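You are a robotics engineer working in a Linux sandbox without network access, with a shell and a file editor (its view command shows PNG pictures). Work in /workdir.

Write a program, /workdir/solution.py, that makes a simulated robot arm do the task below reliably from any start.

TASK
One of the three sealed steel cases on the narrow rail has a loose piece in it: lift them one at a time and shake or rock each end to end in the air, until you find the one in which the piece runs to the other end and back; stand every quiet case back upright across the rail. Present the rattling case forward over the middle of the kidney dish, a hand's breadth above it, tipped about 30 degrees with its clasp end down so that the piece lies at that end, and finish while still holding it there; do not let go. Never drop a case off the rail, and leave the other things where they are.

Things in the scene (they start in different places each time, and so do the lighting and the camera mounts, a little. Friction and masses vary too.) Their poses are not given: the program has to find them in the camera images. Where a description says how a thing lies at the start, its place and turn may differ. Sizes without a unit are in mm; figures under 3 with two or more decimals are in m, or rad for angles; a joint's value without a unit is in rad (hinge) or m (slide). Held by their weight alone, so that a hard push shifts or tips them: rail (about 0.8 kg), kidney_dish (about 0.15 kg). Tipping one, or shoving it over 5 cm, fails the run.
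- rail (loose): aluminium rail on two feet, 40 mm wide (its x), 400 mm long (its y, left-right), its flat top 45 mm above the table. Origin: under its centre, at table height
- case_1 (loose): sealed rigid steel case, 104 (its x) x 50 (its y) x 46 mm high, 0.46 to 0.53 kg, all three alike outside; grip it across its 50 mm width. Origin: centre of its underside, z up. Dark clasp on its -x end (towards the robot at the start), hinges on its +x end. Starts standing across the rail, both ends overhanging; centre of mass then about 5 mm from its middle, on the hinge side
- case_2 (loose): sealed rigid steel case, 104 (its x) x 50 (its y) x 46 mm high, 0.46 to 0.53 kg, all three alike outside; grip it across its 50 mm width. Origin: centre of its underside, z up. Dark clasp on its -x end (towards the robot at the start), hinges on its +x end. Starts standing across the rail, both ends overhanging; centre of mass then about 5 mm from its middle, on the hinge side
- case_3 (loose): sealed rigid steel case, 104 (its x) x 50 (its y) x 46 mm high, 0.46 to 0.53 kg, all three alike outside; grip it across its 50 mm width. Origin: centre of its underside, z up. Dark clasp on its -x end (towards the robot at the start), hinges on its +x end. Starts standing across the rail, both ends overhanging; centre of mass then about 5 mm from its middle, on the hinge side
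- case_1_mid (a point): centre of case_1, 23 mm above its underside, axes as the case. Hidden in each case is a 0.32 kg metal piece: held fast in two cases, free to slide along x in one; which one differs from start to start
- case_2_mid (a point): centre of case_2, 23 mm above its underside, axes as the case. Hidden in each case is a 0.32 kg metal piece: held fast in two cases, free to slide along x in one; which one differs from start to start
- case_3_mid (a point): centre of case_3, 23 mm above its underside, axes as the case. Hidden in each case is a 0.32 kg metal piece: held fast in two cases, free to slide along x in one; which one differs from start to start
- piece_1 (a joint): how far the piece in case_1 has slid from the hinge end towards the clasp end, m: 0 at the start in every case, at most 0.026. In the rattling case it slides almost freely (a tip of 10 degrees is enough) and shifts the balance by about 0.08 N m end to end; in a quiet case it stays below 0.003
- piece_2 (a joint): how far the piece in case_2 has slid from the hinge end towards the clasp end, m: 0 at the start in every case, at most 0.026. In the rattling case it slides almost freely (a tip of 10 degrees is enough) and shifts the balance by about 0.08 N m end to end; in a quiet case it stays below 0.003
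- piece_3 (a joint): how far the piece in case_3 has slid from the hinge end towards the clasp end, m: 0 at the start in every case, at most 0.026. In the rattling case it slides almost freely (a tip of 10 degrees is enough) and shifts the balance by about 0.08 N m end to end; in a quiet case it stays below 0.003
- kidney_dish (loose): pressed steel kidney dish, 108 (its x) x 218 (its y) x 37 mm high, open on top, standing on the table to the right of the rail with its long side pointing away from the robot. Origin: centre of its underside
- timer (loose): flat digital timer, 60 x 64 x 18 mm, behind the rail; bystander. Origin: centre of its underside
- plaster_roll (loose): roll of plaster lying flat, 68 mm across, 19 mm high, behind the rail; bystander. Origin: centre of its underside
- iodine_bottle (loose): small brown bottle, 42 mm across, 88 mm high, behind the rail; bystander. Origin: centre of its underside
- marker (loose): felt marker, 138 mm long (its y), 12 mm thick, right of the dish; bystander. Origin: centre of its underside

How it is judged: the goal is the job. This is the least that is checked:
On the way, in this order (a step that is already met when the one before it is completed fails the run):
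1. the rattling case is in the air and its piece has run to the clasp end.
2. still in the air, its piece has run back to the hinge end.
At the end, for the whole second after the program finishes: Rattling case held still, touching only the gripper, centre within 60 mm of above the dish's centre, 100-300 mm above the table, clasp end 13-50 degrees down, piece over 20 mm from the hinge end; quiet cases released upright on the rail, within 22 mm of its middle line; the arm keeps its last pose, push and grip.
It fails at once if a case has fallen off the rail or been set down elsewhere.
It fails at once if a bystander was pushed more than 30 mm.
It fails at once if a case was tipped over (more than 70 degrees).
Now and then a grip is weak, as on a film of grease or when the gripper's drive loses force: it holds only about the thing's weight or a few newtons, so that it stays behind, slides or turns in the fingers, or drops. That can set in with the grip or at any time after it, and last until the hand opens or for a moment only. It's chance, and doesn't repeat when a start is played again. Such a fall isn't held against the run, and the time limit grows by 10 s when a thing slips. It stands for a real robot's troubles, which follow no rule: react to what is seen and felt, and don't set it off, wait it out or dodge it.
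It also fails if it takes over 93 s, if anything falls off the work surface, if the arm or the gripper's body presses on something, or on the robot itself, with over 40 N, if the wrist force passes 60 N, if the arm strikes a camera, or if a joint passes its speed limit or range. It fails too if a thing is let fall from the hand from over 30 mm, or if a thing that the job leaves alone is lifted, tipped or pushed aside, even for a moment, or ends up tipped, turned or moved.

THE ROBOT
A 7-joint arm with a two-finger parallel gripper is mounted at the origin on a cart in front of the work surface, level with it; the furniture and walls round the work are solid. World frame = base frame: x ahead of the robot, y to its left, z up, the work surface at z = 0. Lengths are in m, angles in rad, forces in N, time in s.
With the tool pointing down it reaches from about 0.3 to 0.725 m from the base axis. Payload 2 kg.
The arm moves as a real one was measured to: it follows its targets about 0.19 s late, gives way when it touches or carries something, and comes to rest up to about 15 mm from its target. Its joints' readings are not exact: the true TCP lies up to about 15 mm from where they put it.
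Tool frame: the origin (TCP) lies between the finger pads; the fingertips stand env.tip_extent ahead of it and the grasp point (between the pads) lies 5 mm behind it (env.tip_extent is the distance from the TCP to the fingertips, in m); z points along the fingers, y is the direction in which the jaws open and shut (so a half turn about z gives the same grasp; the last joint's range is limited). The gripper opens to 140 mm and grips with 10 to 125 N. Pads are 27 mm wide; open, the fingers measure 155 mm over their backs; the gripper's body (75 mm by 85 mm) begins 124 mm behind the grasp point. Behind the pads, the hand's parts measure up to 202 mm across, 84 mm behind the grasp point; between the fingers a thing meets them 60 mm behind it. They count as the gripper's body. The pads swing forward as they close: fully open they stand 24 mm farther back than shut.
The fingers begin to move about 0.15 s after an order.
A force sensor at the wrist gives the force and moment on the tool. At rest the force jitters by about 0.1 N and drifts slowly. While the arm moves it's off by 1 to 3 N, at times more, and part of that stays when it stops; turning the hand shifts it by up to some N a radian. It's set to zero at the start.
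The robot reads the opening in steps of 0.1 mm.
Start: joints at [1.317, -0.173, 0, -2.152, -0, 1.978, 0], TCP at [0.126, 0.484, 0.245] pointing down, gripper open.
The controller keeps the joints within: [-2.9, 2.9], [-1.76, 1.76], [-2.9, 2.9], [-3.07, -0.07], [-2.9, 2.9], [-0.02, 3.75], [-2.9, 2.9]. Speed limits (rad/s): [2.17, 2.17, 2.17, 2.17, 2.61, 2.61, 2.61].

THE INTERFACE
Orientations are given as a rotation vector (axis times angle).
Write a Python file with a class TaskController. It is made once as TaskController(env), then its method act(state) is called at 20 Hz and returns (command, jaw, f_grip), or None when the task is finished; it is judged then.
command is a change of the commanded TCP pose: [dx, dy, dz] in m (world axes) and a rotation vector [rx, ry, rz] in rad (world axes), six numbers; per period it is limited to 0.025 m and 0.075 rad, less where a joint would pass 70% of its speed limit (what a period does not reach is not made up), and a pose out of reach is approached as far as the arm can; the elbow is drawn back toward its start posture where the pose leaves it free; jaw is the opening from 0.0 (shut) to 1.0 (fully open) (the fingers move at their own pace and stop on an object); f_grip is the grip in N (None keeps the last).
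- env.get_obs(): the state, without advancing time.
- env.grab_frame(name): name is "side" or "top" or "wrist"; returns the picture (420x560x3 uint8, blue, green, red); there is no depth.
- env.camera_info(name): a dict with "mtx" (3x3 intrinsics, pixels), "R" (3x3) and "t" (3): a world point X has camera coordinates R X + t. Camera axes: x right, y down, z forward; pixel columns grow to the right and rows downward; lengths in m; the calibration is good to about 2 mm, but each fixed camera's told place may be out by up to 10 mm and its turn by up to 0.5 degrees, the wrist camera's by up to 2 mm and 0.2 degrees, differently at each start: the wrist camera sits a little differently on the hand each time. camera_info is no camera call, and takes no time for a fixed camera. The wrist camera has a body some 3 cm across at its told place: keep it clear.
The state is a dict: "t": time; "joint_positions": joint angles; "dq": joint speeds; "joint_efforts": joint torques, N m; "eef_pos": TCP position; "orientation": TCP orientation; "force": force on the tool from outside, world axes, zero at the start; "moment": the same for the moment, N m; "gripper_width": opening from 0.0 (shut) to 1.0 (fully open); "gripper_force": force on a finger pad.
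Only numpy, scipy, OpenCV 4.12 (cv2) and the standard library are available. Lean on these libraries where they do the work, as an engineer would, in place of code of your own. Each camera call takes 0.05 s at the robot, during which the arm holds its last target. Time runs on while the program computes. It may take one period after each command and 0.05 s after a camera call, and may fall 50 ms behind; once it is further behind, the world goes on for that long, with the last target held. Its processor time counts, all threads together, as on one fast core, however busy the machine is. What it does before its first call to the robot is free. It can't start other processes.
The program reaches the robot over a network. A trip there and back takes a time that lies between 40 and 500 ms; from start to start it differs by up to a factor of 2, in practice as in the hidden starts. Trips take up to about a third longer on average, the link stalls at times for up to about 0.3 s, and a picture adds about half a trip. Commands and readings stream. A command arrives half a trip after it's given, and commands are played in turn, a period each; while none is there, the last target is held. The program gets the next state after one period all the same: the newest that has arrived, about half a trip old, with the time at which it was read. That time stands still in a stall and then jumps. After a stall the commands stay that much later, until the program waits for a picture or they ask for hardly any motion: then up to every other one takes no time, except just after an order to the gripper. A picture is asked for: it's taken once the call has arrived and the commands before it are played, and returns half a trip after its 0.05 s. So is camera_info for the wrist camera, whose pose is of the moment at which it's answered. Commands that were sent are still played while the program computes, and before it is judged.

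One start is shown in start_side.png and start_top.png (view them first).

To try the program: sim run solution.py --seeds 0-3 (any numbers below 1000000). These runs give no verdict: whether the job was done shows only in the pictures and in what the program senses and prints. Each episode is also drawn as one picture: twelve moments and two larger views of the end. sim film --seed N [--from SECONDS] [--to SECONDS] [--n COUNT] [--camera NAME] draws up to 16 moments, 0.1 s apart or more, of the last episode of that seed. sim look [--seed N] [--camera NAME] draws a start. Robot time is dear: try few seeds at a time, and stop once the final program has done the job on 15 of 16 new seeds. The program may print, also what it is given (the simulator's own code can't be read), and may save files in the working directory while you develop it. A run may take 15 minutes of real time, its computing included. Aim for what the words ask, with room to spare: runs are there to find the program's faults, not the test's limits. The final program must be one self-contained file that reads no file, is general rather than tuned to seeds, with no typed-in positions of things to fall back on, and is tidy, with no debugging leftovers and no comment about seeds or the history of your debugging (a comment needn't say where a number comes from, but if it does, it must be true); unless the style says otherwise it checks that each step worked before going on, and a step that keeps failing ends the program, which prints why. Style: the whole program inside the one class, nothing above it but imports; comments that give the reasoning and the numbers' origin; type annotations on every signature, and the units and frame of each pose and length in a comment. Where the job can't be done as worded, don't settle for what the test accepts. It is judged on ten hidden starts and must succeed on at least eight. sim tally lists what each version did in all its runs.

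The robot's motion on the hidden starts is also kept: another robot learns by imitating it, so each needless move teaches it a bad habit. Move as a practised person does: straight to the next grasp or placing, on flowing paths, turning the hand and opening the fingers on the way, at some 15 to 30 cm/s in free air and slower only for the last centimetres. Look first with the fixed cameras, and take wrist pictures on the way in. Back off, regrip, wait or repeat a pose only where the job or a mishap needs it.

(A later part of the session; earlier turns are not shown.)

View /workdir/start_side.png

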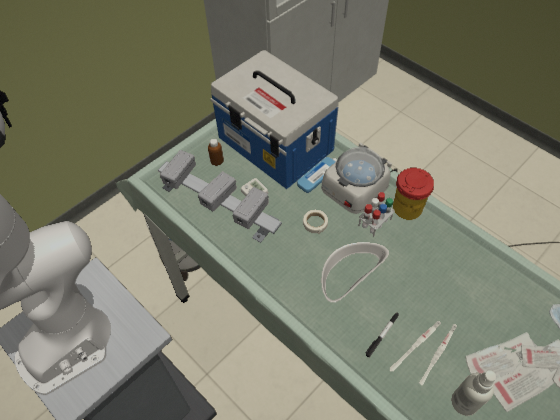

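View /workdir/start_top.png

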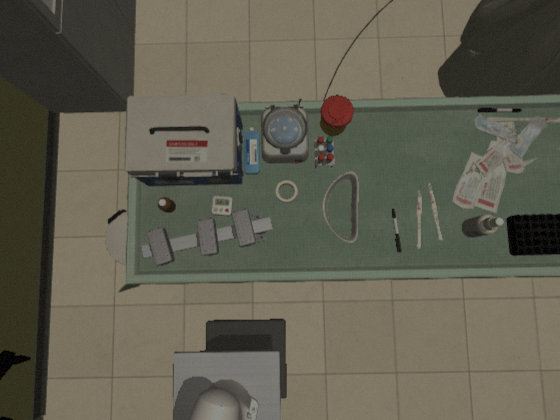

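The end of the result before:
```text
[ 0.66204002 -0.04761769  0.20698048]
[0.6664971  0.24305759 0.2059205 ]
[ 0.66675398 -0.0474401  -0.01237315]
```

```bash
cd /workdir; cat > solution.py <<'E'
import itertools
from typing import Any, Generator, NamedTuple

import cv2
import numpy as np
from scipy.optimize import least_squares
from scipy.spatial.transform import Rotation


class TaskController:
    """Rock the cases one by one, find the one that rattles and present it over the dish.

    The top camera gives the layout, the wrist camera each grasp and the case's seat in the
    fingers, and the wrist moment tells whether the piece ran.

    Lengths are in m, angles in rad, forces in N, times in s. A *pose* is the array
    [x, y, z, yaw, pitch] of a case's centre or of the TCP, turned by Rz(yaw) Ry(pitch): x runs
    from clasp to hinges, and a negative pitch puts the clasp end down. Poses are in the world
    frame unless said otherwise. The *hand frame* is the tool frame turned half about its x, so
    that it has the axes of a case that is held square; a *seat* is a case's pose in that frame.
    A *camera* is a dict like camera_info's, whose R and t start from the frame of the poses.
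    The job is one generator that yields once per control period.
    """

    Steps = Generator[None, None, Any]

    class Failed(Exception):
        """The job cannot be finished."""

    class Lost(Exception):
        """The case is not between the fingers."""

    class Slipped(Exception):
        """The case is between the fingers, but not held as it should be."""

    class Sample(NamedTuple):
        t: float            # s, when it was read
        pose: np.ndarray    # of the TCP
        force_z: float      # N, world frame, upwards
        moment: float       # N m about the hand's y; positive pushes the hinge end down
        width: float        # m between the pads
        pad_force: float    # N

    PERIOD = 0.05
    TRIES = 4

    # Sizes from the task's description, m.
    CASE_HALF = np.array([0.052, 0.025, 0.023])
    RAIL_TOP = 0.045
    ON_RAIL = RAIL_TOP + 0.023      # height of a standing case's centre
    DISH_SIZE = np.array([0.108, 0.218])
    DISH_RIM = 0.037
    FULL_OPENING = 0.140

    # 20 mm of room each side of a case; its neighbours stand some 55 mm off or more.
    OPENING = 0.090
    # Twelve times the case's weight, so that pad friction also bears its turning moment.
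    GRIP = 60.0
    # TCP in the case's frame, m: near the centre of mass, fingertips some 13 mm above the rail.
    GRASP = np.array([0.003, 0.0, 0.003])
    # TCP height, m, from which the wrist camera sees a whole case between the fingers.
    HOVER = 0.145
    # The arm was measured to sag about 11 mm under a case.
    SAG = 0.011
    # m above its stand at which a case is rocked: its low end then clears the rail by 30 mm.
    LIFT = 0.055
    # The arm stops about 0.03 rad short of these: 19 degrees, where 10 move the piece. More
    # towards the hinge would bring the hand close to the cooler box behind the rail.
    ROCK = 0.365
    SHOW_PITCH = -np.radians(30)
    # Centre height, m: the tipped case reaches 46 mm lower, leaving a hand's breadth (90 mm).
    SHOW_HEIGHT = DISH_RIM + 0.090 + 0.046
    SPEED = 0.21                    # m/s, mean speed of a long stroke

    def __init__(self, env: Any) -> None:
        self.env = env
        self.job = self._job()
        self.history: list[TaskController.Sample] = []
        self.strokes: list[list] = []       # [change of pose, periods in all, periods done]
        self.goal = np.zeros(5)             # TCP pose at which all strokes will have ended
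        self.sent = np.zeros(5)             # TCP pose commanded so far
        self.opening = self.FULL_OPENING    # m, as ordered
        self.gripping = False               # the pads should be on a case
        self.airborne = False               # its weight should be on the wrist
        self.empty_force = 0.0              # N, the sensor's z reading with an empty hand
        self.seat = np.zeros(5)             # of the held case
        self.hand_camera: dict = {}         # wrist camera, from the hand frame
        self.stands: list[np.ndarray] = []  # the cases' poses on the rail, left to right
        self.dish = np.zeros(2)             # m, world x and y of the dish's centre
        self.sighted = [False] * 3          # which stands the wrist camera has measured
        # Points whose hull is a case, m, case frame; its edges look rounded by about 4 mm.
        bulge = np.array([d for d in itertools.product((0.0, 1.0), repeat=3) if any(d)])
        corner = self.CASE_HALF - 0.004 + 0.004 * bulge / np.linalg.norm(bulge, axis=1)[:, None]
        self.hull = np.concatenate([corner * s for s in itertools.product((-1, 1), repeat=3)])

    def act(self, state: dict) -> tuple[np.ndarray, float, float] | None:
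        if not self.history:
            self.goal = self._read(state).pose
            self.sent = self.goal.copy()
        self._record(state)
        try:
            next(self.job)
        except StopIteration:
            return None
        except self.Failed as why:
            print(f"Giving up: {why}")
            return None
        target = self.goal.copy()
        for stroke in self.strokes:
            stroke[2] += 1
            u = stroke[2] / stroke[1]
            target -= stroke[0] * (1 - u ** 3 * (10 - 15 * u + 6 * u * u))    # minimum jerk
        self.strokes = [s for s in self.strokes if s[2] < s[1]]
        turn = Rotation.from_matrix(self._axes(target) @ self._axes(self.sent).T).as_rotvec()
        command = np.r_[target[:3] - self.sent[:3], turn]
        self.sent = target
        return command, self.opening / self.FULL_OPENING, self.GRIP

    # ---------------------------------------------------------------- the job

    def _job(self) -> Steps:
        self._survey()
        # The arm starts on the left and the dish is on the right, so work from left to right.
        for index in range(3):
            if (yield from self._deal_with(index, None)):
                return
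        raise self.Failed("none of the three cases rattled")

    def _deal_with(self, index: int, rattles: bool | None) -> Steps:
        """Test a case, unless `rattles` is known, and present it (True) or stand it back."""
        lost_at = None
        for _ in range(self.TRIES):
            try:
                try:
                    if lost_at is None:
                        case = yield from self._approach(index)
                    else:
                        case = yield from self._search(index, lost_at)
                        lost_at = None
                    if rattles is False and self._stands_well(index, case):
                        return False
                    yield from self._grasp(case)
                    yield from self._lift(index, case)
                    if rattles is None:
                        rattles = yield from self._test(index)
                    if rattles:
                        yield from self._present()
                        print(f"Presenting case {index + 1} from the left.")
                        return True
                    yield from self._stand_back(index)
                    return False
                except self.Slipped as why:
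                    print(f"Case {index + 1}: {why}; standing it down to grip it afresh.")
                    self._halt()
                    self.airborne = False
                    yield from self._wait(0.2)
                    self._see_seat()
                    yield from self._stand_back(index)
            except self.Lost as why:
                print(f"Case {index + 1}: {why}; looking for it.")
                held = [s for s in self.history[-20:] if s.width > 0.045 and s.pad_force > 1]
                lost_at = held[-1].pose if held else self.stands[index]
                self._halt()
                self._let_go()
        raise self.Failed(f"case {index + 1} got away {self.TRIES} times")

    def _approach(self, index: int) -> Steps:
        """Go over a case on its stand and return its pose as the wrist camera sees it."""
        stand = self.stands[index]
        yield from self._travel(np.r_[stand[:2], self.HOVER, stand[3], 0.0])
        green, camera = yield from self._look()
        # The top camera's yaw is good to some 3 degrees, and its place to some 20 mm.
        guesses = [stand + [0, 0, 0, turn, 0] for turn in np.radians([-8, -4, 0, 4, 8])]
        case = self._find(green, camera, guesses, 0.035, [0.02, 0.02, 0.02, 0.3, 0.003])
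        if case is None or abs(case[2] - self.ON_RAIL) > 0.02:
            raise self.Lost("not seen on its stand")
        self._adopt(index, case)
        if index > 0 and self._green_share(green, camera, self.stands[index - 1]) > 0.15:
            print(f"Case {index} is not where it was stood; going back to it.")
            yield from self._deal_with(index - 1, False)
            return (yield from self._approach(index))
        return case

    def _adopt(self, index: int, case: np.ndarray) -> None:
        """Take the first close sight of a case as its stand. What the top camera and the joint
        readings were out by there also holds, roughly, for all that is not yet seen closely."""
        if self.sighted[index]:
            return
        error = case[:2] - self.stands[index][:2]
        for later in self.stands[index + 1:]:
            later[:2] += error
        self.dish += error
        self.stands[index] = np.r_[case[:4], 0.0]
        self.sighted[index] = True

    def _stands_well(self, index: int, case: np.ndarray) -> bool:
        """Whether a case's pose is level, across the rail and within 10 mm of its stand's line."""
        off = self._relative(self.stands[index], case)
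        return bool(np.all(np.abs(off) < [0.010, 0.03, 0.008, 0.3, 0.12]))

    def _search(self, index: int, near: np.ndarray) -> Steps:
        """Return the pose of a case that left the hand at the TCP pose `near`."""
        stand = self.stands[index]
        others = [s for i, s in enumerate(self.stands) if i != index]
        yield from self._travel(np.r_[near[:2], 0.19, stand[3], 0.0])
        green, camera = yield from self._look()
        table = stand[2] - self.RAIL_TOP
        rests = [(stand[2], 0.0), (table, 0.0)]
        guesses = [np.r_[near[:2], z, stand[3] + turn, pitch] for z, pitch in rests
                   for turn in np.radians(np.arange(-60, 61, 10))]
        case = self._find(green, camera, guesses, 0.1, [0.02, 0.02, 0.02, 0.3, 0.2], others)
        if case is None:
            raise self.Failed(f"case {index + 1} is nowhere to be seen")
        return case

    def _grasp(self, case: np.ndarray) -> Steps:
        """From above, close the fingers on the case at this pose."""
        self.empty_force = self._mean_force(5)
        hand = self._compose(case, np.r_[self.GRASP, 0.0, 0.0])
        # Joint friction leaves the hand some mm to one side, and most of that stays on the
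        # way down, so aim off by it.
        side = self._axes(hand)[:, 1]
        aside = 0.75 * side * (side @ (self.history[-1].pose[:3] - self.goal[:3]))
        self._glide(hand - np.r_[aside, 0.0, 0.0], 0.9)
        yield from self._arrive(hand, [0.006, 0.004, 0.006, 0.06, 0.06])
        self.opening = 0.0
        for _ in range(30):
            yield
            if self.history[-1].pad_force > 1 or self.history[-1].width < 0.04:
                break
        now = self.history[-1]
        if not 0.044 < now.width < 0.058:
            raise self.Lost(f"the fingers stopped at {now.width * 1000:.0f} mm")
        self.gripping = True
        self.seat = self._relative(now.pose, case) * [1, 0, 1, 0, 1]    # the pads centre it

    def _lift(self, index: int, case: np.ndarray) -> Steps:
        """Raise the case that was grasped at this pose, and hold it level over its stand."""
        over = self._hand_for(self.stands[index] + [0, 0, self.LIFT + self.SAG, 0, 0])
        if self._stands_well(index, case):
            self._glide(over, 0.8)
            yield from self._wait(0.8)
        else:
            yield from self._travel(over, clear=0.16)
        self.airborne = True

    def _test(self, index: int) -> Steps:
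        """Rock the held case end to end over its stand; return whether its piece ran."""
        level = self.goal.copy()
        for _ in range(3):
            start = len(self.history)
            self._glide(level - [0, 0, 0, 0, self.ROCK], 0.85)
            yield from self._wait(0.95)
            self._glide(level + [0, 0, 0, 0, self.ROCK], 1.35)
            yield from self._wait(1.35)
            # The hand turns round here anyway, which leaves time for a picture.
            self._check_seat()
            self._glide(level, 0.85)
            yield from self._wait(0.55)
            forth, back = self._balance_shifts(self.history[start:])
            print(f"Case {index + 1}: balance shifted {forth:+.3f} N m forth, {back:+.3f} back.")
            # A loose piece shifts it by 0.08 each way, a held one by less than 0.01.
            if min(forth, back) > 0.04:
                return True
            if max(abs(forth), abs(back)) < 0.035:
                return False
            yield from self._wait(0.4)
        raise self.Slipped("its balance gave no clear answer")

    def _balance_shifts(self, rock: list[Sample]) -> tuple[float, float]:
        """How far the balance moved to the clasp end in one rocking, and how far back, N m.

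        Tipping hand and case puts over 1 N m on the sensor, so that is fitted as a rigid body
        (gravity, linear and angular acceleration) with one offset for each spell in which a
        loose piece would lie still: before its run, at the clasp end, and after its return.
        """
        t = np.array([s.t for s in rock])
        poses = np.array([s.pose for s in rock])
        moment = np.array([s.moment for s in rock])
        pitch = poses[:, 4]
        rate = np.gradient(np.gradient(poses, t, axis=0), t, axis=0)
        ahead = np.array([self._axes(p)[:, 0] @ a[:3] for p, a in zip(poses, rate)])
        n, low, high = np.arange(len(t)), pitch.argmin(), pitch.argmax()
        before = (n < low) & (pitch > -0.05)
        between = (n < high) & ((pitch < pitch[low] + 0.03) | ((n > low) & (pitch < 0.03)))
        after = (n > high) | ((n > low) & (pitch > pitch[high] - 0.03))
        if min(before.sum(), between.sum(), after.sum()) < 3 or min(-pitch[low], pitch[high]) < 0.25:
            return np.nan, np.nan
        use = before | between | after
        model = np.c_[before, between, after, np.sin(pitch), ahead, rate[:, 4]][use]
        guess = np.linalg.lstsq(model, moment[use], rcond=None)[0]
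        fit = least_squares(lambda w: model @ w - moment[use], guess, lambda w: model,
                            loss="soft_l1", f_scale=0.01).x
        return fit[0] - fit[1], fit[2] - fit[1]

    def _stand_back(self, index: int) -> Steps:
        """Stand the held case on its place on the rail and let go once the rail bears it."""
        down = self._hand_for(self.stands[index])
        if np.linalg.norm(down[:2] - self.goal[:2]) > 0.04:
            yield from self._travel(down + [0, 0, self.LIFT, 0, 0], clear=self.goal[2])
        self.airborne = False
        # The sagging arm meets the rail SAG early: quickly to just above that, then gently.
        self._glide(down + [0, 0, self.SAG + 0.003, 0, 0], 0.8)
        yield from self._wait(0.55)
        self._glide(down - [0, 0, 0.002, 0, 0], 0.6)
        yield from self._wait(0.6)
        for waited in range(40):
            low = self.history[-1].pose[2] < down[2] + 0.02
            if low and min(s.force_z for s in self.history[-3:]) > self.empty_force - 2.5:
                self._halt()
                self._let_go()
                break
            if waited >= 10:
                self._glide(self.goal - [0, 0, 0.0008, 0, 0], self.PERIOD)
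            yield from self._wait(self.PERIOD)
        else:
            raise self.Failed(f"the rail did not take the weight of case {index + 1}")
        for _ in range(30):
            yield
            if self.history[-1].width > 0.056:
                return
        raise self.Failed("the fingers did not open")

    def _present(self) -> Steps:
        """Carry the held case over the dish, tipping it on the way, and see that it holds."""
        shown = np.r_[self.dish, self.SHOW_HEIGHT, 0.0, self.SHOW_PITCH]
        hand = self._hand_for(shown)
        yield from self._travel(hand + [0, 0, self.SAG, 0, -0.03])
        for _ in range(2):
            yield from self._arrive(self._hand_for(shown), [0.015, 0.015, 0.015, 0.1, 0.06], True)
            try:
                self._check_seat()
                yield from self._wait(self.PERIOD)
                return
            except self.Slipped as why:
                # Make up for it here; the next picture shows whether it is still slipping.
                print(f"Over the dish: {why}.")
        raise self.Slipped("it keeps slipping")

    def _see_seat(self) -> None:
        """Measure how the case sits in the fingers, which leave it only x, z and pitch."""
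        green = self._greenness(self.env.grab_frame("wrist"))
        self._record(self.env.get_obs())
        self._check_hold()
        spread = [0.02, 0.003, 0.02, 0.02, 0.4]
        seat, quality = self._fit(green, self.hand_camera, self.seat, spread)
        if quality < 0.3:
            guesses = [np.array([0, 0, z, 0, pitch]) for z in (0.0, -0.015, -0.03)
                       for pitch in np.radians(np.arange(-70, 71, 10))]
            seat = self._find(green, self.hand_camera, guesses, 0.03, spread)
        if seat is not None:
            self.seat = seat * [1, 0, 1, 0, 1]

    def _check_seat(self) -> None:
        before = self.seat
        self._see_seat()
        moved, turned = np.linalg.norm(self.seat[:3] - before[:3]), abs(self.seat[4] - before[4])
        if moved > 0.009 or turned > 0.14:
            raise self.Slipped(f"it slid {moved * 1000:.0f} mm and turned "
                               f"{np.degrees(turned):.0f} degrees in the fingers")

    def _check_hold(self) -> None:
        if self.gripping and self.history[-1].width < 0.042:
            raise self.Lost("it left the fingers")
        # A case weighs 4.5 N or more; half a second's mean evens out the sensor's error.
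        if self.airborne and all(s.pose[2] > 0.095 for s in self.history[-10:]) \
                and self._mean_force(10) > self.empty_force - 2.0:
            raise self.Slipped("its weight is gone from the wrist")

    def _let_go(self) -> None:
        self.opening = self.OPENING
        self.gripping = self.airborne = False

    # ---------------------------------------------------------------- moving and feeling

    def _read(self, state: dict) -> Sample:
        tool = Rotation.from_rotvec(state["orientation"])
        pose = np.r_[state["eef_pos"], tool.as_euler("ZYX")[:2]]
        return self.Sample(state["t"], pose, state["force"][2],
                           -tool.inv().apply(state["moment"])[1],
                           state["gripper_width"] * self.FULL_OPENING, state["gripper_force"])

    def _record(self, state: dict) -> None:
        """Keep a state, unless a stalled link has only repeated the last one."""
        if not self.history or state["t"] > self.history[-1].t + 0.02:
            self.history.append(self._read(state))

    def _mean_force(self, count: int) -> float:
        """N, world z, over the newest samples."""
        return float(np.mean([s.force_z for s in self.history[-count:]]))

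    def _speed(self) -> float:
        """m/s of the TCP, a turn counting as the motion of a point 0.2 m up the hand."""
        old, new = self.history[-3], self.history[-1]
        return float(np.linalg.norm((new.pose - old.pose) * [1, 1, 1, 0.2, 0.2]) / (new.t - old.t))

    def _glide(self, goal: np.ndarray, duration: float) -> None:
        """Start a stroke to a TCP pose. Strokes add up, so overlapping ones flow together."""
        self.strokes.append([goal - self.goal, max(1, round(duration / self.PERIOD)), 0])
        self.goal = goal.copy()

    def _halt(self) -> None:
        self.strokes = []
        self.goal = self.sent.copy()

    def _wait(self, duration: float) -> Steps:
        """Let the strokes run for a while, minding the grip."""
        for _ in range(round(duration / self.PERIOD)):
            yield
            self._check_hold()

    def _travel(self, goal: np.ndarray, clear: float = 0.0) -> Steps:
        """Go to a TCP pose in one arc, rising first, to at least the height `clear` (m)."""
        top = max(goal[2], clear)
        rise = top - self.goal[2]
        if rise > 0.02:
            duration = 0.45 + 3.0 * rise
            self._glide(np.r_[self.goal[:2], top, self.goal[3:]], duration)
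            # The long stroke starts so gently that the rise is all but over before it tells.
            yield from self._wait(duration - 0.4)
        change = np.abs(goal - self.goal)
        duration = max(0.9, np.linalg.norm(change[:3]) / self.SPEED, 2.0 * change[3:].max())
        self._glide(np.r_[goal[:2], top, goal[3:]], duration)
        if top > goal[2]:
            yield from self._wait(duration - 0.25)
            duration = 0.7
            self._glide(goal, duration)
        yield from self._wait(duration)

    def _arrive(self, want: np.ndarray, tolerance: list[float], at_rest: bool = False) -> Steps:
        """Wait until the TCP reads the pose `want` within `tolerance` (hand frame), and make
        up for what the arm has come to rest short of it."""
        for _ in range(4):
            while self.strokes:
                yield from self._wait(self.PERIOD)
            for waited in range(30):
                now = self.history[-1].pose
                still = waited >= 6 and self._speed() < 0.01
                if (still or not at_rest) and np.all(np.abs(self._relative(want, now)) < tolerance):
                    return
                if still:
                    break
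                yield from self._wait(self.PERIOD)
            error = want - self.history[-1].pose
            self._glide(self.goal + 0.7 * error, 0.3 + 2.0 * np.abs(error).max())
        raise self.Failed("the arm does not reach its pose")

    # ---------------------------------------------------------------- geometry

    @staticmethod
    def _axes(pose: np.ndarray) -> np.ndarray:
        """The rotation matrix of a pose."""
        cy, cp = np.cos(pose[3:])
        sy, sp = np.sin(pose[3:])
        return np.array([[cy * cp, -sy, cy * sp], [sy * cp, cy, sy * sp], [-sp, 0.0, cp]])

    def _compose(self, frame: np.ndarray, local: np.ndarray) -> np.ndarray:
        """A pose given in the frame of another. Angles add, as the local yaw is always small."""
        return np.r_[frame[:3] + self._axes(frame) @ local[:3], frame[3:] + local[3:]]

    def _relative(self, frame: np.ndarray, pose: np.ndarray) -> np.ndarray:
        """The inverse of _compose: `pose` in the frame of `frame`."""
        return np.r_[self._axes(frame).T @ (pose[:3] - frame[:3]), pose[3:] - frame[3:]]

    def _hand_for(self, case: np.ndarray) -> np.ndarray:
        """The TCP pose that gives the held case this pose, as far as the hand may lean."""
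        hand = np.r_[case[:4], np.clip(case[4] - self.seat[4], -0.9, self.ROCK)]
        hand[:3] -= self._axes(hand) @ self.seat[:3]
        return hand

    def _project(self, camera: dict, pose: np.ndarray, points: np.ndarray) -> np.ndarray:
        """Pixels of points given in m in the frame of a pose."""
        seen = ((points @ self._axes(pose).T + pose[:3]) @ camera["R"].T + camera["t"])
        return (seen @ camera["mtx"].T)[:, :2] / seen[:, 2:]

    # ---------------------------------------------------------------- the top camera

    def _survey(self) -> None:
        """Find the rail, the cases and the dish, and learn how the wrist camera is mounted."""
        wrist = self.env.camera_info("wrist")
        state = self.env.get_obs()
        axes = Rotation.from_rotvec(state["orientation"]).as_matrix() * [1, -1, -1]
        self.hand_camera = {"mtx": wrist["mtx"], "R": wrist["R"] @ axes,
                            "t": wrist["R"] @ state["eef_pos"] + wrist["t"]}
        camera = self.env.camera_info("top")
        for _ in range(3):
            picture = self.env.grab_frame("top")
            # The middle of the arm's reach is mostly bare cloth.
            reach = np.array([0.52, 0.0, 0.0, 0.0, 0.0])
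            chroma = self._chroma(picture)
            cloth = np.median(self._plan(chroma, camera, reach, (0.14, 0.3), 0.005))
            solid = np.clip((0.8 - chroma / cloth) / 0.3, 0, 1).astype(np.float32)
            rail = self._find_rail(solid, camera, reach)
            self.stands = self._find_cases(picture, solid, camera, rail)
            dish = self._find_dish(solid, camera, rail)
            if len(self.stands) == 3 and dish is not None:
                self.dish = dish
                self.opening = self.OPENING
                return
        raise self.Failed("the top camera does not show three cases and the dish")

    @staticmethod
    def _chroma(picture: np.ndarray) -> np.ndarray:
        """How green each pixel is. The cloth is green and steel is not, in light or shadow."""
        blue, green, red = cv2.split(cv2.GaussianBlur(picture.astype(np.float32), (0, 0), 0.75))
        return (green - (blue + red) / 2) / (blue + green + red + 20)

    def _plan(self, image: np.ndarray, camera: dict, frame: np.ndarray,
              half: tuple[float, float], cell: float) -> np.ndarray:
        """Resample an image on the xy plane of the pose `frame`: rows along its x, columns
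        along its y, `half` m each way from its origin, `cell` m a pixel."""
        rows, columns = np.round(np.array(half) / cell).astype(int)
        x, y, _ = self._axes(frame).T * cell
        warp = camera["R"] @ np.c_[y, x, frame[:3] - rows * x - columns * y]
        warp[:, 2] += camera["t"]
        return cv2.warpPerspective(image, camera["mtx"] @ warp, (2 * columns + 1, 2 * rows + 1),
                                   flags=cv2.INTER_LINEAR | cv2.WARP_INVERSE_MAP,
                                   borderMode=cv2.BORDER_REPLICATE)

    def _plan_pose(self, frame: np.ndarray, plan: np.ndarray, pixel: tuple, cell: float) -> np.ndarray:
        """The pose at the (row, column) of a plan that was made on `frame`."""
        local = (np.array(pixel) - np.array(plan.shape[:2]) // 2) * cell
        return self._compose(frame, np.r_[local, 0.0, 0.0, 0.0])

    @staticmethod
    def _box_mean(plan: np.ndarray, length: float, width: float, cell: float) -> np.ndarray:
        """Mean over a box round each pixel of a plan, `length` m along x and `width` m along y."""
        return cv2.blur(plan, (round(width / cell / 2) * 2 + 1, round(length / cell / 2) * 2 + 1))

    def _find_rail(self, solid: np.ndarray, camera: dict, reach: np.ndarray) -> np.ndarray:
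        """Pose of the rail's top: the best 40 x 400 mm bar that has cloth round it."""
        cell, found = 0.004, []
        for yaw in np.radians(np.arange(-30, 31, 1.5)):
            frame = reach + [0, 0, self.RAIL_TOP, yaw, 0]
            plan = self._plan(solid, camera, frame, (0.25, 0.5), cell)
            score = 2 * self._box_mean(plan, 0.036, 0.396, cell) \
                - 1.5 * self._box_mean(plan, 0.07, 0.43, cell)
            _, best, _, (column, row) = cv2.minMaxLoc(score)
            found.append((best, self._plan_pose(frame, plan, (row, column), cell)))
        return max(found, key=lambda f: f[0])[1]

    def _find_cases(self, picture: np.ndarray, solid: np.ndarray, camera: dict,
                    rail: np.ndarray) -> list[np.ndarray]:
        """Poses of the cases on the rail, left to right: plain lids with an edge on all sides."""
        cell, found = 0.002, []
        layers = np.dstack([np.log(picture.astype(np.float32).mean(axis=2) + 15), solid])
        for turn in np.radians(np.arange(-16, 17, 2)):
            frame = rail + [0, 0, 2 * self.CASE_HALF[2], turn, 0]
            plan = self._plan(layers, camera, frame, (0.14, 0.26), cell)
            # A step of 8 % a pixel counts as a full edge, so that shadows do not outweigh it.
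            along, across = (np.minimum(np.abs(g) / 0.08, 1) for g in np.gradient(plan[..., 0]))
            ends = self._box_mean(along, 0.002, 0.042, cell)
            sides = self._box_mean(across, 0.096, 0.002, cell)
            rows, columns = (self.CASE_HALF[:2] / cell + 0.01).astype(int)
            score = sum(np.roll(ends, s * rows, 0) + np.roll(sides, s * columns, 1)
                        for s in (-1, 1)) / 4
            score += 2 * self._box_mean(plan[..., 1], 0.1, 0.046, cell)
            score -= self._box_mean(plan[..., 1], 0.12, 0.066, cell)
            score -= self._box_mean(np.maximum(along, across), 0.09, 0.036, cell)
            # Cases were measured to score 1.6 or more, anything else about 1 at most.
            peaks = (score > 1.25) & (score == cv2.dilate(score, np.ones((15, 15))))
            found += [(score[p], self._plan_pose(frame, plan, p, cell)) for p in zip(*np.nonzero(peaks))]
        cases = []
        for _, lid in sorted(found, key=lambda f: -f[0]):
            on_rail = np.all(np.abs(self._relative(rail, lid)[:2]) < [0.03, 0.2])
            if on_rail and all(np.linalg.norm(lid[:2] - c[:2]) > 0.06 for c in cases):
                cases.append(lid - [0, 0, self.CASE_HALF[2], 0, 0])
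        return sorted(cases[:3], key=lambda c: -c[1])

    def _find_dish(self, solid: np.ndarray, camera: dict, rail: np.ndarray) -> np.ndarray | None:
        """World x and y, m, of the outline right of the rail that has the dish's size."""
        cell, found = 0.003, []
        frame = np.array([rail[0], rail[1] - 0.42, self.DISH_RIM, 0.0, 0.0])
        plan = self._plan(solid, camera, frame, (0.3, 0.35), cell)
        mask = cv2.morphologyEx((plan > 0.5).astype(np.uint8), cv2.MORPH_CLOSE, np.ones((3, 3)))
        for outline in cv2.findContours(mask, cv2.RETR_LIST, cv2.CHAIN_APPROX_SIMPLE)[0]:
            (column, row), size, _ = cv2.minAreaRect(outline)
            misfit = np.abs(np.sort(size) * cell - self.DISH_SIZE).sum()
            # The inner outline, some 75 mm smaller in all, serves if a thing touches the outer.
            if misfit < 0.09:
                found.append((misfit, self._plan_pose(frame, plan, (row, column), cell)[:2]))
        return min(found, key=lambda f: f[0])[1] if found else None

    # ---------------------------------------------------------------- the wrist camera

    def _look(self) -> Steps:
        """Take a wrist picture as the arm runs out; return its greenness and world camera."""
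        yield from self._wait(0.2)
        picture = self.env.grab_frame("wrist")
        state = self.env.get_obs()
        self._record(state)
        axes = Rotation.from_rotvec(state["orientation"]).as_matrix() * [1, -1, -1]
        turn = self.hand_camera["R"] @ axes.T
        return self._greenness(picture), {"mtx": self.hand_camera["mtx"], "R": turn,
                                          "t": self.hand_camera["t"] - turn @ state["eef_pos"]}

    def _greenness(self, picture: np.ndarray) -> np.ndarray:
        """1 on the cloth, 0 on steel, and 0.5 for 'unknown' on the black fingers."""
        chroma = self._chroma(picture)
        bright = cv2.blur(cv2.cvtColor(picture, cv2.COLOR_BGR2GRAY), (3, 3))
        dark = bright < 0.16 * np.percentile(bright[::4, ::4], 75)
        cloth = np.percentile(chroma[::4, ::4][~dark[::4, ::4]], 80)
        green = np.clip((chroma / cloth - 0.25) / 0.6, 0, 1).astype(np.float32)
        green[dark] = 0.5
        return green

    def _outline(self, camera: dict, case: np.ndarray) -> np.ndarray:
        """The pixel polygon that a case covers at this pose."""
        return cv2.convexHull(self._project(camera, case, self.hull).astype(np.float32))[:, 0]

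    def _green_share(self, green: np.ndarray, camera: dict, case: np.ndarray) -> float:
        """The share of cloth in what can be seen of the place of a case at this pose."""
        mask = np.zeros(green.shape, np.uint8)
        cv2.fillConvexPoly(mask, self._outline(camera, case).round().astype(np.int32), 1)
        return float(np.sum(green[mask > 0] > 0.75) / max(1, mask.sum()))

    def _find(self, green: np.ndarray, camera: dict, guesses: list[np.ndarray], radius: float,
              spread: list[float], others: list[np.ndarray] | tuple = ()) -> np.ndarray | None:
        """The case pose that best explains a picture, or None.

        Each guess is slid up to `radius` m over the picture as a template, steel inside and
        cloth round it, and the best few are fitted. Places of the poses `others` are left out.
        """
        shrink, pad, found = 3, 100, []
        small = cv2.resize(green, None, fx=1 / shrink, fy=1 / shrink, interpolation=cv2.INTER_AREA)
        small = cv2.copyMakeBorder(small, pad, pad, pad, pad, cv2.BORDER_CONSTANT, value=0.5)
        eye = -camera["R"].T @ camera["t"]
        for guess in guesses:
            outline = (self._outline(camera, guess) / shrink).round().astype(np.int32) + pad
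            corner = outline.min(axis=0) - 4
            inside = np.zeros((outline.max(axis=0) + 5 - corner)[::-1], np.float32)
            cv2.fillConvexPoly(inside, outline - corner, 1)
            ring = cv2.dilate(inside, np.ones((7, 7))) - inside
            slide = int(radius * camera["mtx"][0, 0] / np.linalg.norm(guess[:3] - eye) / shrink)
            left, top = np.maximum(corner - slide, 0)
            window = small[top:max(0, corner[1] + inside.shape[0] + slide),
                           left:max(0, corner[0] + inside.shape[1] + slide)]
            if np.any(np.less(window.shape, inside.shape)):
                continue
            score = cv2.matchTemplate(window, ring / ring.sum() - 2 * inside / inside.sum(), cv2.TM_CCORR)
            _, best, _, place = cv2.minMaxLoc(score)
            pixel = self._project(camera, guess, np.zeros((1, 3)))[0] \
                + (np.add(place, (left, top)) - corner) * shrink
            ray = camera["R"].T @ np.linalg.solve(camera["mtx"], np.r_[pixel, 1.0])
            pose = np.r_[eye + ray * (guess[2] - eye[2]) / ray[2], guess[3:]]
            if all(np.linalg.norm(pose[:2] - other[:2]) > 0.04 for other in others):
                found.append((best, pose))
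        found.sort(key=lambda f: -f[0])
        fits = [self._fit(green, camera, pose, spread) for _, pose in found[:1 + len(guesses) // 10]]
        case, quality = max(fits, key=lambda f: f[1], default=(None, 0.0))
        return case if quality > 0.25 else None

    def _fit(self, green: np.ndarray, camera: dict, guess: np.ndarray,
             spread: list[float]) -> tuple[np.ndarray, float]:
        """Fit a case's outline to the steel-to-cloth edges near a guessed pose; its known size
        gives the depth. `spread` is how far the guess may be out. Returns the pose and the
        share of the outline that lies on such an edge, less the share that lies on cloth."""
        pose = guess
        for reach in (10, 6, 4):    # pixels searched each side of the outline
            pixels = self._project(camera, pose, self.hull)
            ring = cv2.convexHull(pixels.astype(np.float32), returnPoints=False)[:, 0]
            points, normals = [], []
            for a, b in zip(ring, np.roll(ring, -1)):
                side = pixels[b] - pixels[a]
                length = np.hypot(*side)
                if length > 15:
                    share = np.linspace(0.03, 0.97, min(100, int(length / 2.5)))[:, None]
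                    points.append(self.hull[a] + share * (self.hull[b] - self.hull[a]))
                    normals.append(np.tile([side[1], -side[0]] / length, (len(share), 1)))
            if not points:
                return guess, 0.0
            points, normals = np.concatenate(points), np.concatenate(normals)
            on_line = self._project(camera, pose, points)
            steps = np.arange(-reach - 3, reach + 3.1, 0.5)
            probes = (on_line[:, None] + steps[:, None] * normals[:, None]).astype(np.float32)
            profile = cv2.remap(green, probes[..., 0], probes[..., 1], cv2.INTER_LINEAR, borderValue=0.5)
            rise = cv2.filter2D(profile, -1, np.sign(np.arange(-6.0, 7.0))[None] / 6)[:, 6:-6]
            peak = rise.argmax(axis=1)
            seen = (rise.max(axis=1) > 0.55) & (peak > 0) & (peak < rise.shape[1] - 1)
            edges = (on_line + steps[6:-6][peak][:, None] * normals)[seen]

            def misfit(trial: np.ndarray) -> np.ndarray:
                gaps = ((self._project(camera, trial, points[seen]) - edges) * normals[seen]).sum(axis=1)
                return np.r_[gaps, np.repeat((trial - guess) / spread, 4)]

            fit = least_squares(misfit, pose, loss="soft_l1" if reach == 10 else "cauchy", f_scale=reach / 6,
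                                x_scale=[0.001, 0.001, 0.003, 0.02, 0.03], max_nfev=12)
            pose = fit.x
        on_edge = np.sum(np.abs(fit.fun[:len(edges)]) < 1.3)
        on_cloth = np.sum(profile[:, :6].mean(axis=1) > 0.75)
        return pose, (on_edge - on_cloth) / len(points)
E
cat > off.py <<'E'
import pickle,glob,numpy as np,time,cv2
from scipy.spatial.transform import Rotation as Ro
from solution import TaskController as T
np.set_printoptions(precision=4,suppress=True,linewidth=200)
class Env:
    def __init__(s,D): s.D=D
    def grab_frame(s,n): return s.D[n][0]
    def camera_info(s,n): return s.D[n][1]
    def get_obs(s): return s.D['st']
for f in sorted(glob.glob('d/s*')):
    c=T(Env(pickle.load(open(f,'rb')))); t=time.time(); c._survey(); print(np.array(c.stands)[:,[0,1,3]].ravel(),c.dish,round(time.time()-t,2))
O=[]
for f in sorted(glob.glob('e/*')):
    for n,im,cam,o,_,tag in pickle.load(open(f,'rb'))['pics'][1:]:
        t=time.time(); g=c._greenness(im); O.append(cv2.resize((g*255).astype('u1'),None,fx=.5,fy=.5))
        if tag=='rock': print('seat',c._fit(g,c.hand_camera,np.array([0,0,-.002,0,0]),[0.02, 0.003, 0.02, 0.02, 0.4]),time.time()-t)
        else:
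            p=c._read(o).pose; p[2]=.068;p[4]=0; x=c._find(g,cam,[p+[0,0,0,a,0] for a in np.radians([-8,-4,0,4,8])],.035,[0.02, 0.02, 0.02, 0.3, 0.003]); print(x,time.time()-t,c._fit(g,cam,x,[.02,.02,.02,.3,.3]))
cv2.imwrite('o1.png',np.vstack([np.hstack(O[i:i+6]) for i in (0,6,12)]))
E
python3 off.py
```

View /workdir/o1.png

```text
[ 0.5194  0.1967 -0.1396  0.4958  0.0746 -0.2793  0.4682 -0.0699 -0.3142] [ 0.5572 -0.2731] 0.1
[ 0.4448  0.1875  0.1484  0.4654  0.0529  0.1833  0.4826 -0.0515  0.1484] [ 0.5609 -0.341 ] 0.09
[ 0.4642  0.1649 -0.0436  0.4675  0.0326  0.0611  0.4692 -0.0807  0.1658] [ 0.5659 -0.3144] 0.09
[ 0.4895  0.1293 -0.2618  0.4666  0.005  -0.2618  0.4468 -0.1183 -0.1222] [ 0.5224 -0.3262] 0.11
[ 0.5065  0.1007 -0.2182  0.4964 -0.0078 -0.1833  0.4875 -0.1347  0.0262] [ 0.512  -0.4024] 0.09
Traceback (most recent call last):
  File "/workdir/off.py", line 11, in <module>
    c=T(Env(pickle.load(open(f,'rb')))); t=time.time(); c._survey(); print(np.array(c.stands)[:,[0,1,3]].ravel(),c.dish,round(time.time()-t,2))
                                                        ~~~~~~~~~^^
  File "/workdir/solution.py", line 500, in _survey
    raise self.Failed("the top camera does not show three cases and the dish")
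solution.TaskController.Failed: the top camera does not show three cases and the dish
```

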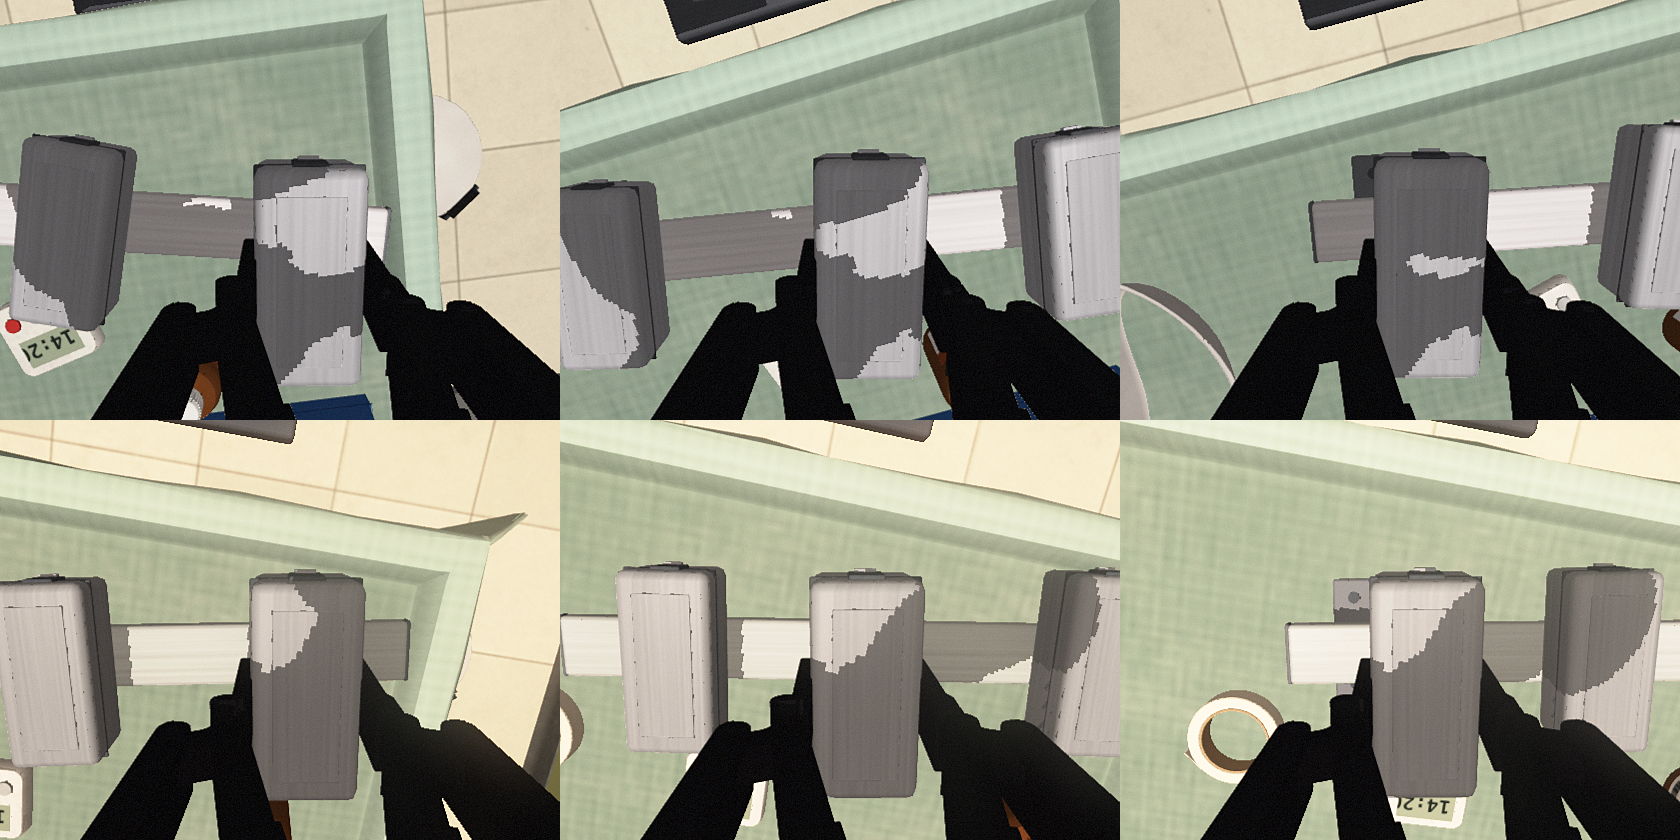

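```bash
cd /workdir; cat > dbg.py <<'E'
import pickle,glob,numpy as np,cv2
from solution import TaskController as T
np.set_printoptions(precision=3,suppress=True,linewidth=200)
c=T(None);O=[]
for f in sorted(glob.glob('d/s*')):
    im,cam=pickle.load(open(f,'rb'))['top']; reach=np.array([.52,0,0,0,0]); ch=c._chroma(im); cl=np.median(c._plan(ch,cam,reach,(.14,.3),.005))
    s=np.clip((.8-ch/cl)/.3,0,1).astype('f4'); r=c._find_rail(s,cam,reach); print(cl,r,len(c._find_cases(im,s,cam,r)),c._find_dish(s,cam,r)); O.append((s[60:330,60:460]*255).astype('u1'))
cv2.imwrite('o1.png',np.vstack([np.hstack(O[i:i+4]) for i in (0,4)]))
E
python3 dbg.py
```

View /workdir/o1.png

```text
0.03755514 [ 0.493  0.063  0.045 -0.209  0.   ] 3 [ 0.557 -0.273]
0.041750144 [0.467 0.067 0.045 0.183 0.   ] 3 [ 0.561 -0.341]
0.034509245 [0.467 0.043 0.045 0.026 0.   ] 3 [ 0.566 -0.314]
0.04080395 [ 0.471 -0.     0.045 -0.157  0.   ] 3 [ 0.522 -0.326]
0.03256144 [ 0.498 -0.018  0.045 -0.079  0.   ] 3 [ 0.512 -0.402]
0.035494328 [ 0.339 -0.528  0.045  0.131  0.   ] 0 [ 0.598 -0.765]
0.030959472 [ 0.509  0.021  0.045 -0.052  0.   ] 3 [ 0.569 -0.331]
0.035816684 [ 0.478 -0.016  0.045 -0.105  0.   ] 3 [ 0.539 -0.423]
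0.035132572 [ 0.492 -0.003  0.045  0.105  0.   ] 3 [ 0.542 -0.445]
0.03533719 [0.526 0.021 0.045 0.105 0.   ] 3 [ 0.545 -0.338]
```

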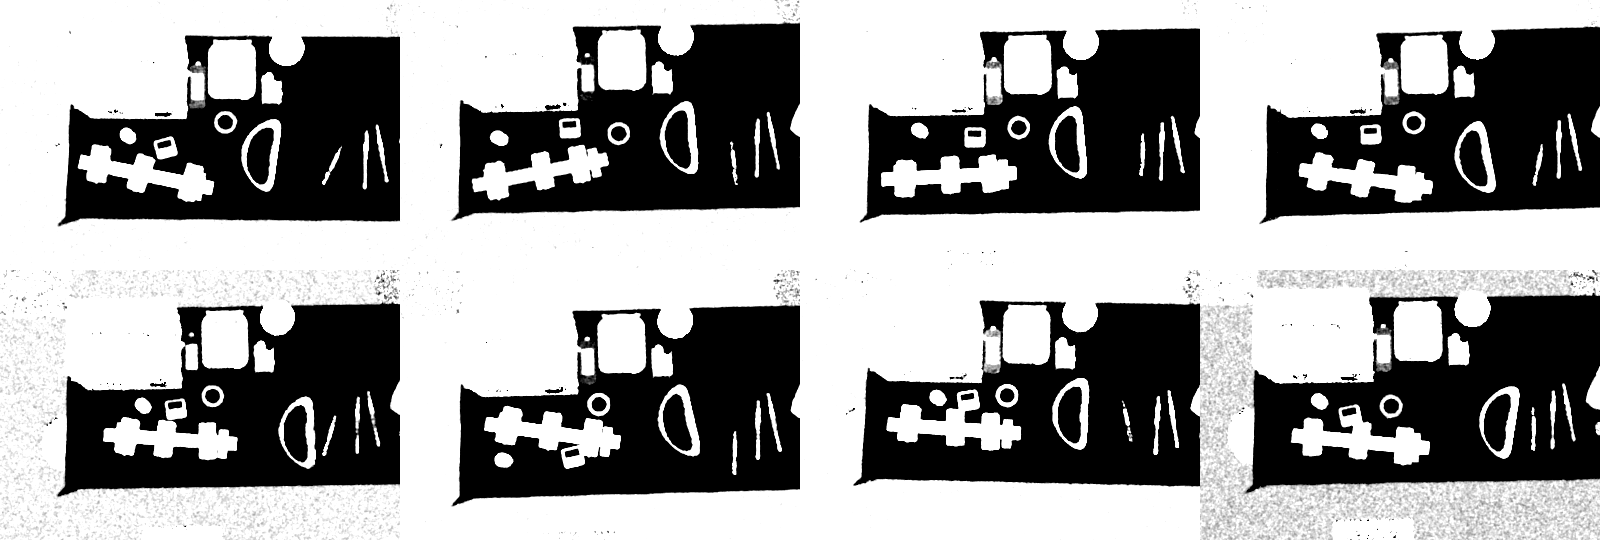

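```bash
cd /workdir; python3 - <<'E'
s=open('solution.py').read()
s=s.replace("""            score = 2 * self._box_mean(plan, 0.036, 0.396, cell) \\
                - 1.5 * self._box_mean(plan, 0.07, 0.43, cell)
""","""            bar = self._box_mean(plan, 0.032, 0.4, cell)
            flank = round(0.04 / cell)
            score = bar - np.maximum(np.roll(bar, flank, 0), np.roll(bar, -flank, 0))
            score += bar - self._box_mean(plan, 0.032, 0.44, cell)
""")
s=s.replace("""        return cv2.blur(plan, (round(width / cell / 2) * 2 + 1, round(length / cell / 2) * 2 + 1))
""","""        size = round(width / cell / 2) * 2 + 1, round(length / cell / 2) * 2 + 1
        return cv2.blur(plan, size, borderType=cv2.BORDER_CONSTANT)
""")
s=s.replace("bar that has cloth round it","bar with mostly cloth on both flanks")
s=s.replace("""            misfit = np.abs(np.sort(size) * cell - self.DISH_SIZE).sum()
            # The inner outline, some 75 mm smaller in all, serves if a thing touches the outer.
            if misfit < 0.09:
""","""            misfit = np.abs(np.sort(size) * cell - self.DISH_OUTLINES).sum(axis=1).min()
            if misfit < 0.025:
""")
s=s.replace("""    DISH_SIZE = np.array([0.108, 0.218])
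    DISH_RIM = 0.037
    FULL_OPENING = 0.140
""","""    DISH_RIM = 0.037
    FULL_OPENING = 0.140
    # The dish's rim as given, and its floor as the top camera shows it; that one serves when
    # another thing touches the rim in the picture.
    DISH_OUTLINES = np.array([[0.108, 0.218], [0.075, 0.176]])
""")
open('solution.py','w').write(s)
E
python3 dbg.py; python3 off.py
```

View /workdir/o1.png

```text
0.03755514 [ 0.332 -0.316  0.045  0.079  0.   ] 2 None
0.041750144 [ 0.324 -0.311  0.045  0.052  0.   ] 3 None
0.034509245 [ 0.324 -0.311  0.045  0.052  0.   ] 3 [ 0.588 -0.782]
0.04080395 [ 0.332 -0.316  0.045  0.079  0.   ] 2 None
0.03256144 [ 0.324 -0.311  0.045  0.052  0.   ] 3 [ 0.474 -0.965]
0.035494328 [ 0.316 -0.305  0.045  0.026  0.   ] 3 None
0.030959472 [ 0.324 -0.311  0.045  0.052  0.   ] 3 [ 0.484 -0.971]
0.035816684 [ 0.482 -0.016  0.045 -0.105  0.   ] 3 [ 0.539 -0.423]
0.035132572 [ 0.492 -0.004  0.045  0.131  0.   ] 3 [ 0.541 -0.444]
0.03533719 [ 0.332 -0.316  0.045  0.079  0.   ] 3 None
Traceback (most recent call last):
  File "/workdir/off.py", line 11, in <module>
    c=T(Env(pickle.load(open(f,'rb')))); t=time.time(); c._survey(); print(np.array(c.stands)[:,[0,1,3]].ravel(),c.dish,round(time.time()-t,2))
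                                                        ~~~~~~~~~^^
  File "/workdir/solution.py", line 502, in _survey
    raise self.Failed("the top camera does not show three cases and the dish")
solution.TaskController.Failed: the top camera does not show three cases and the dish
```

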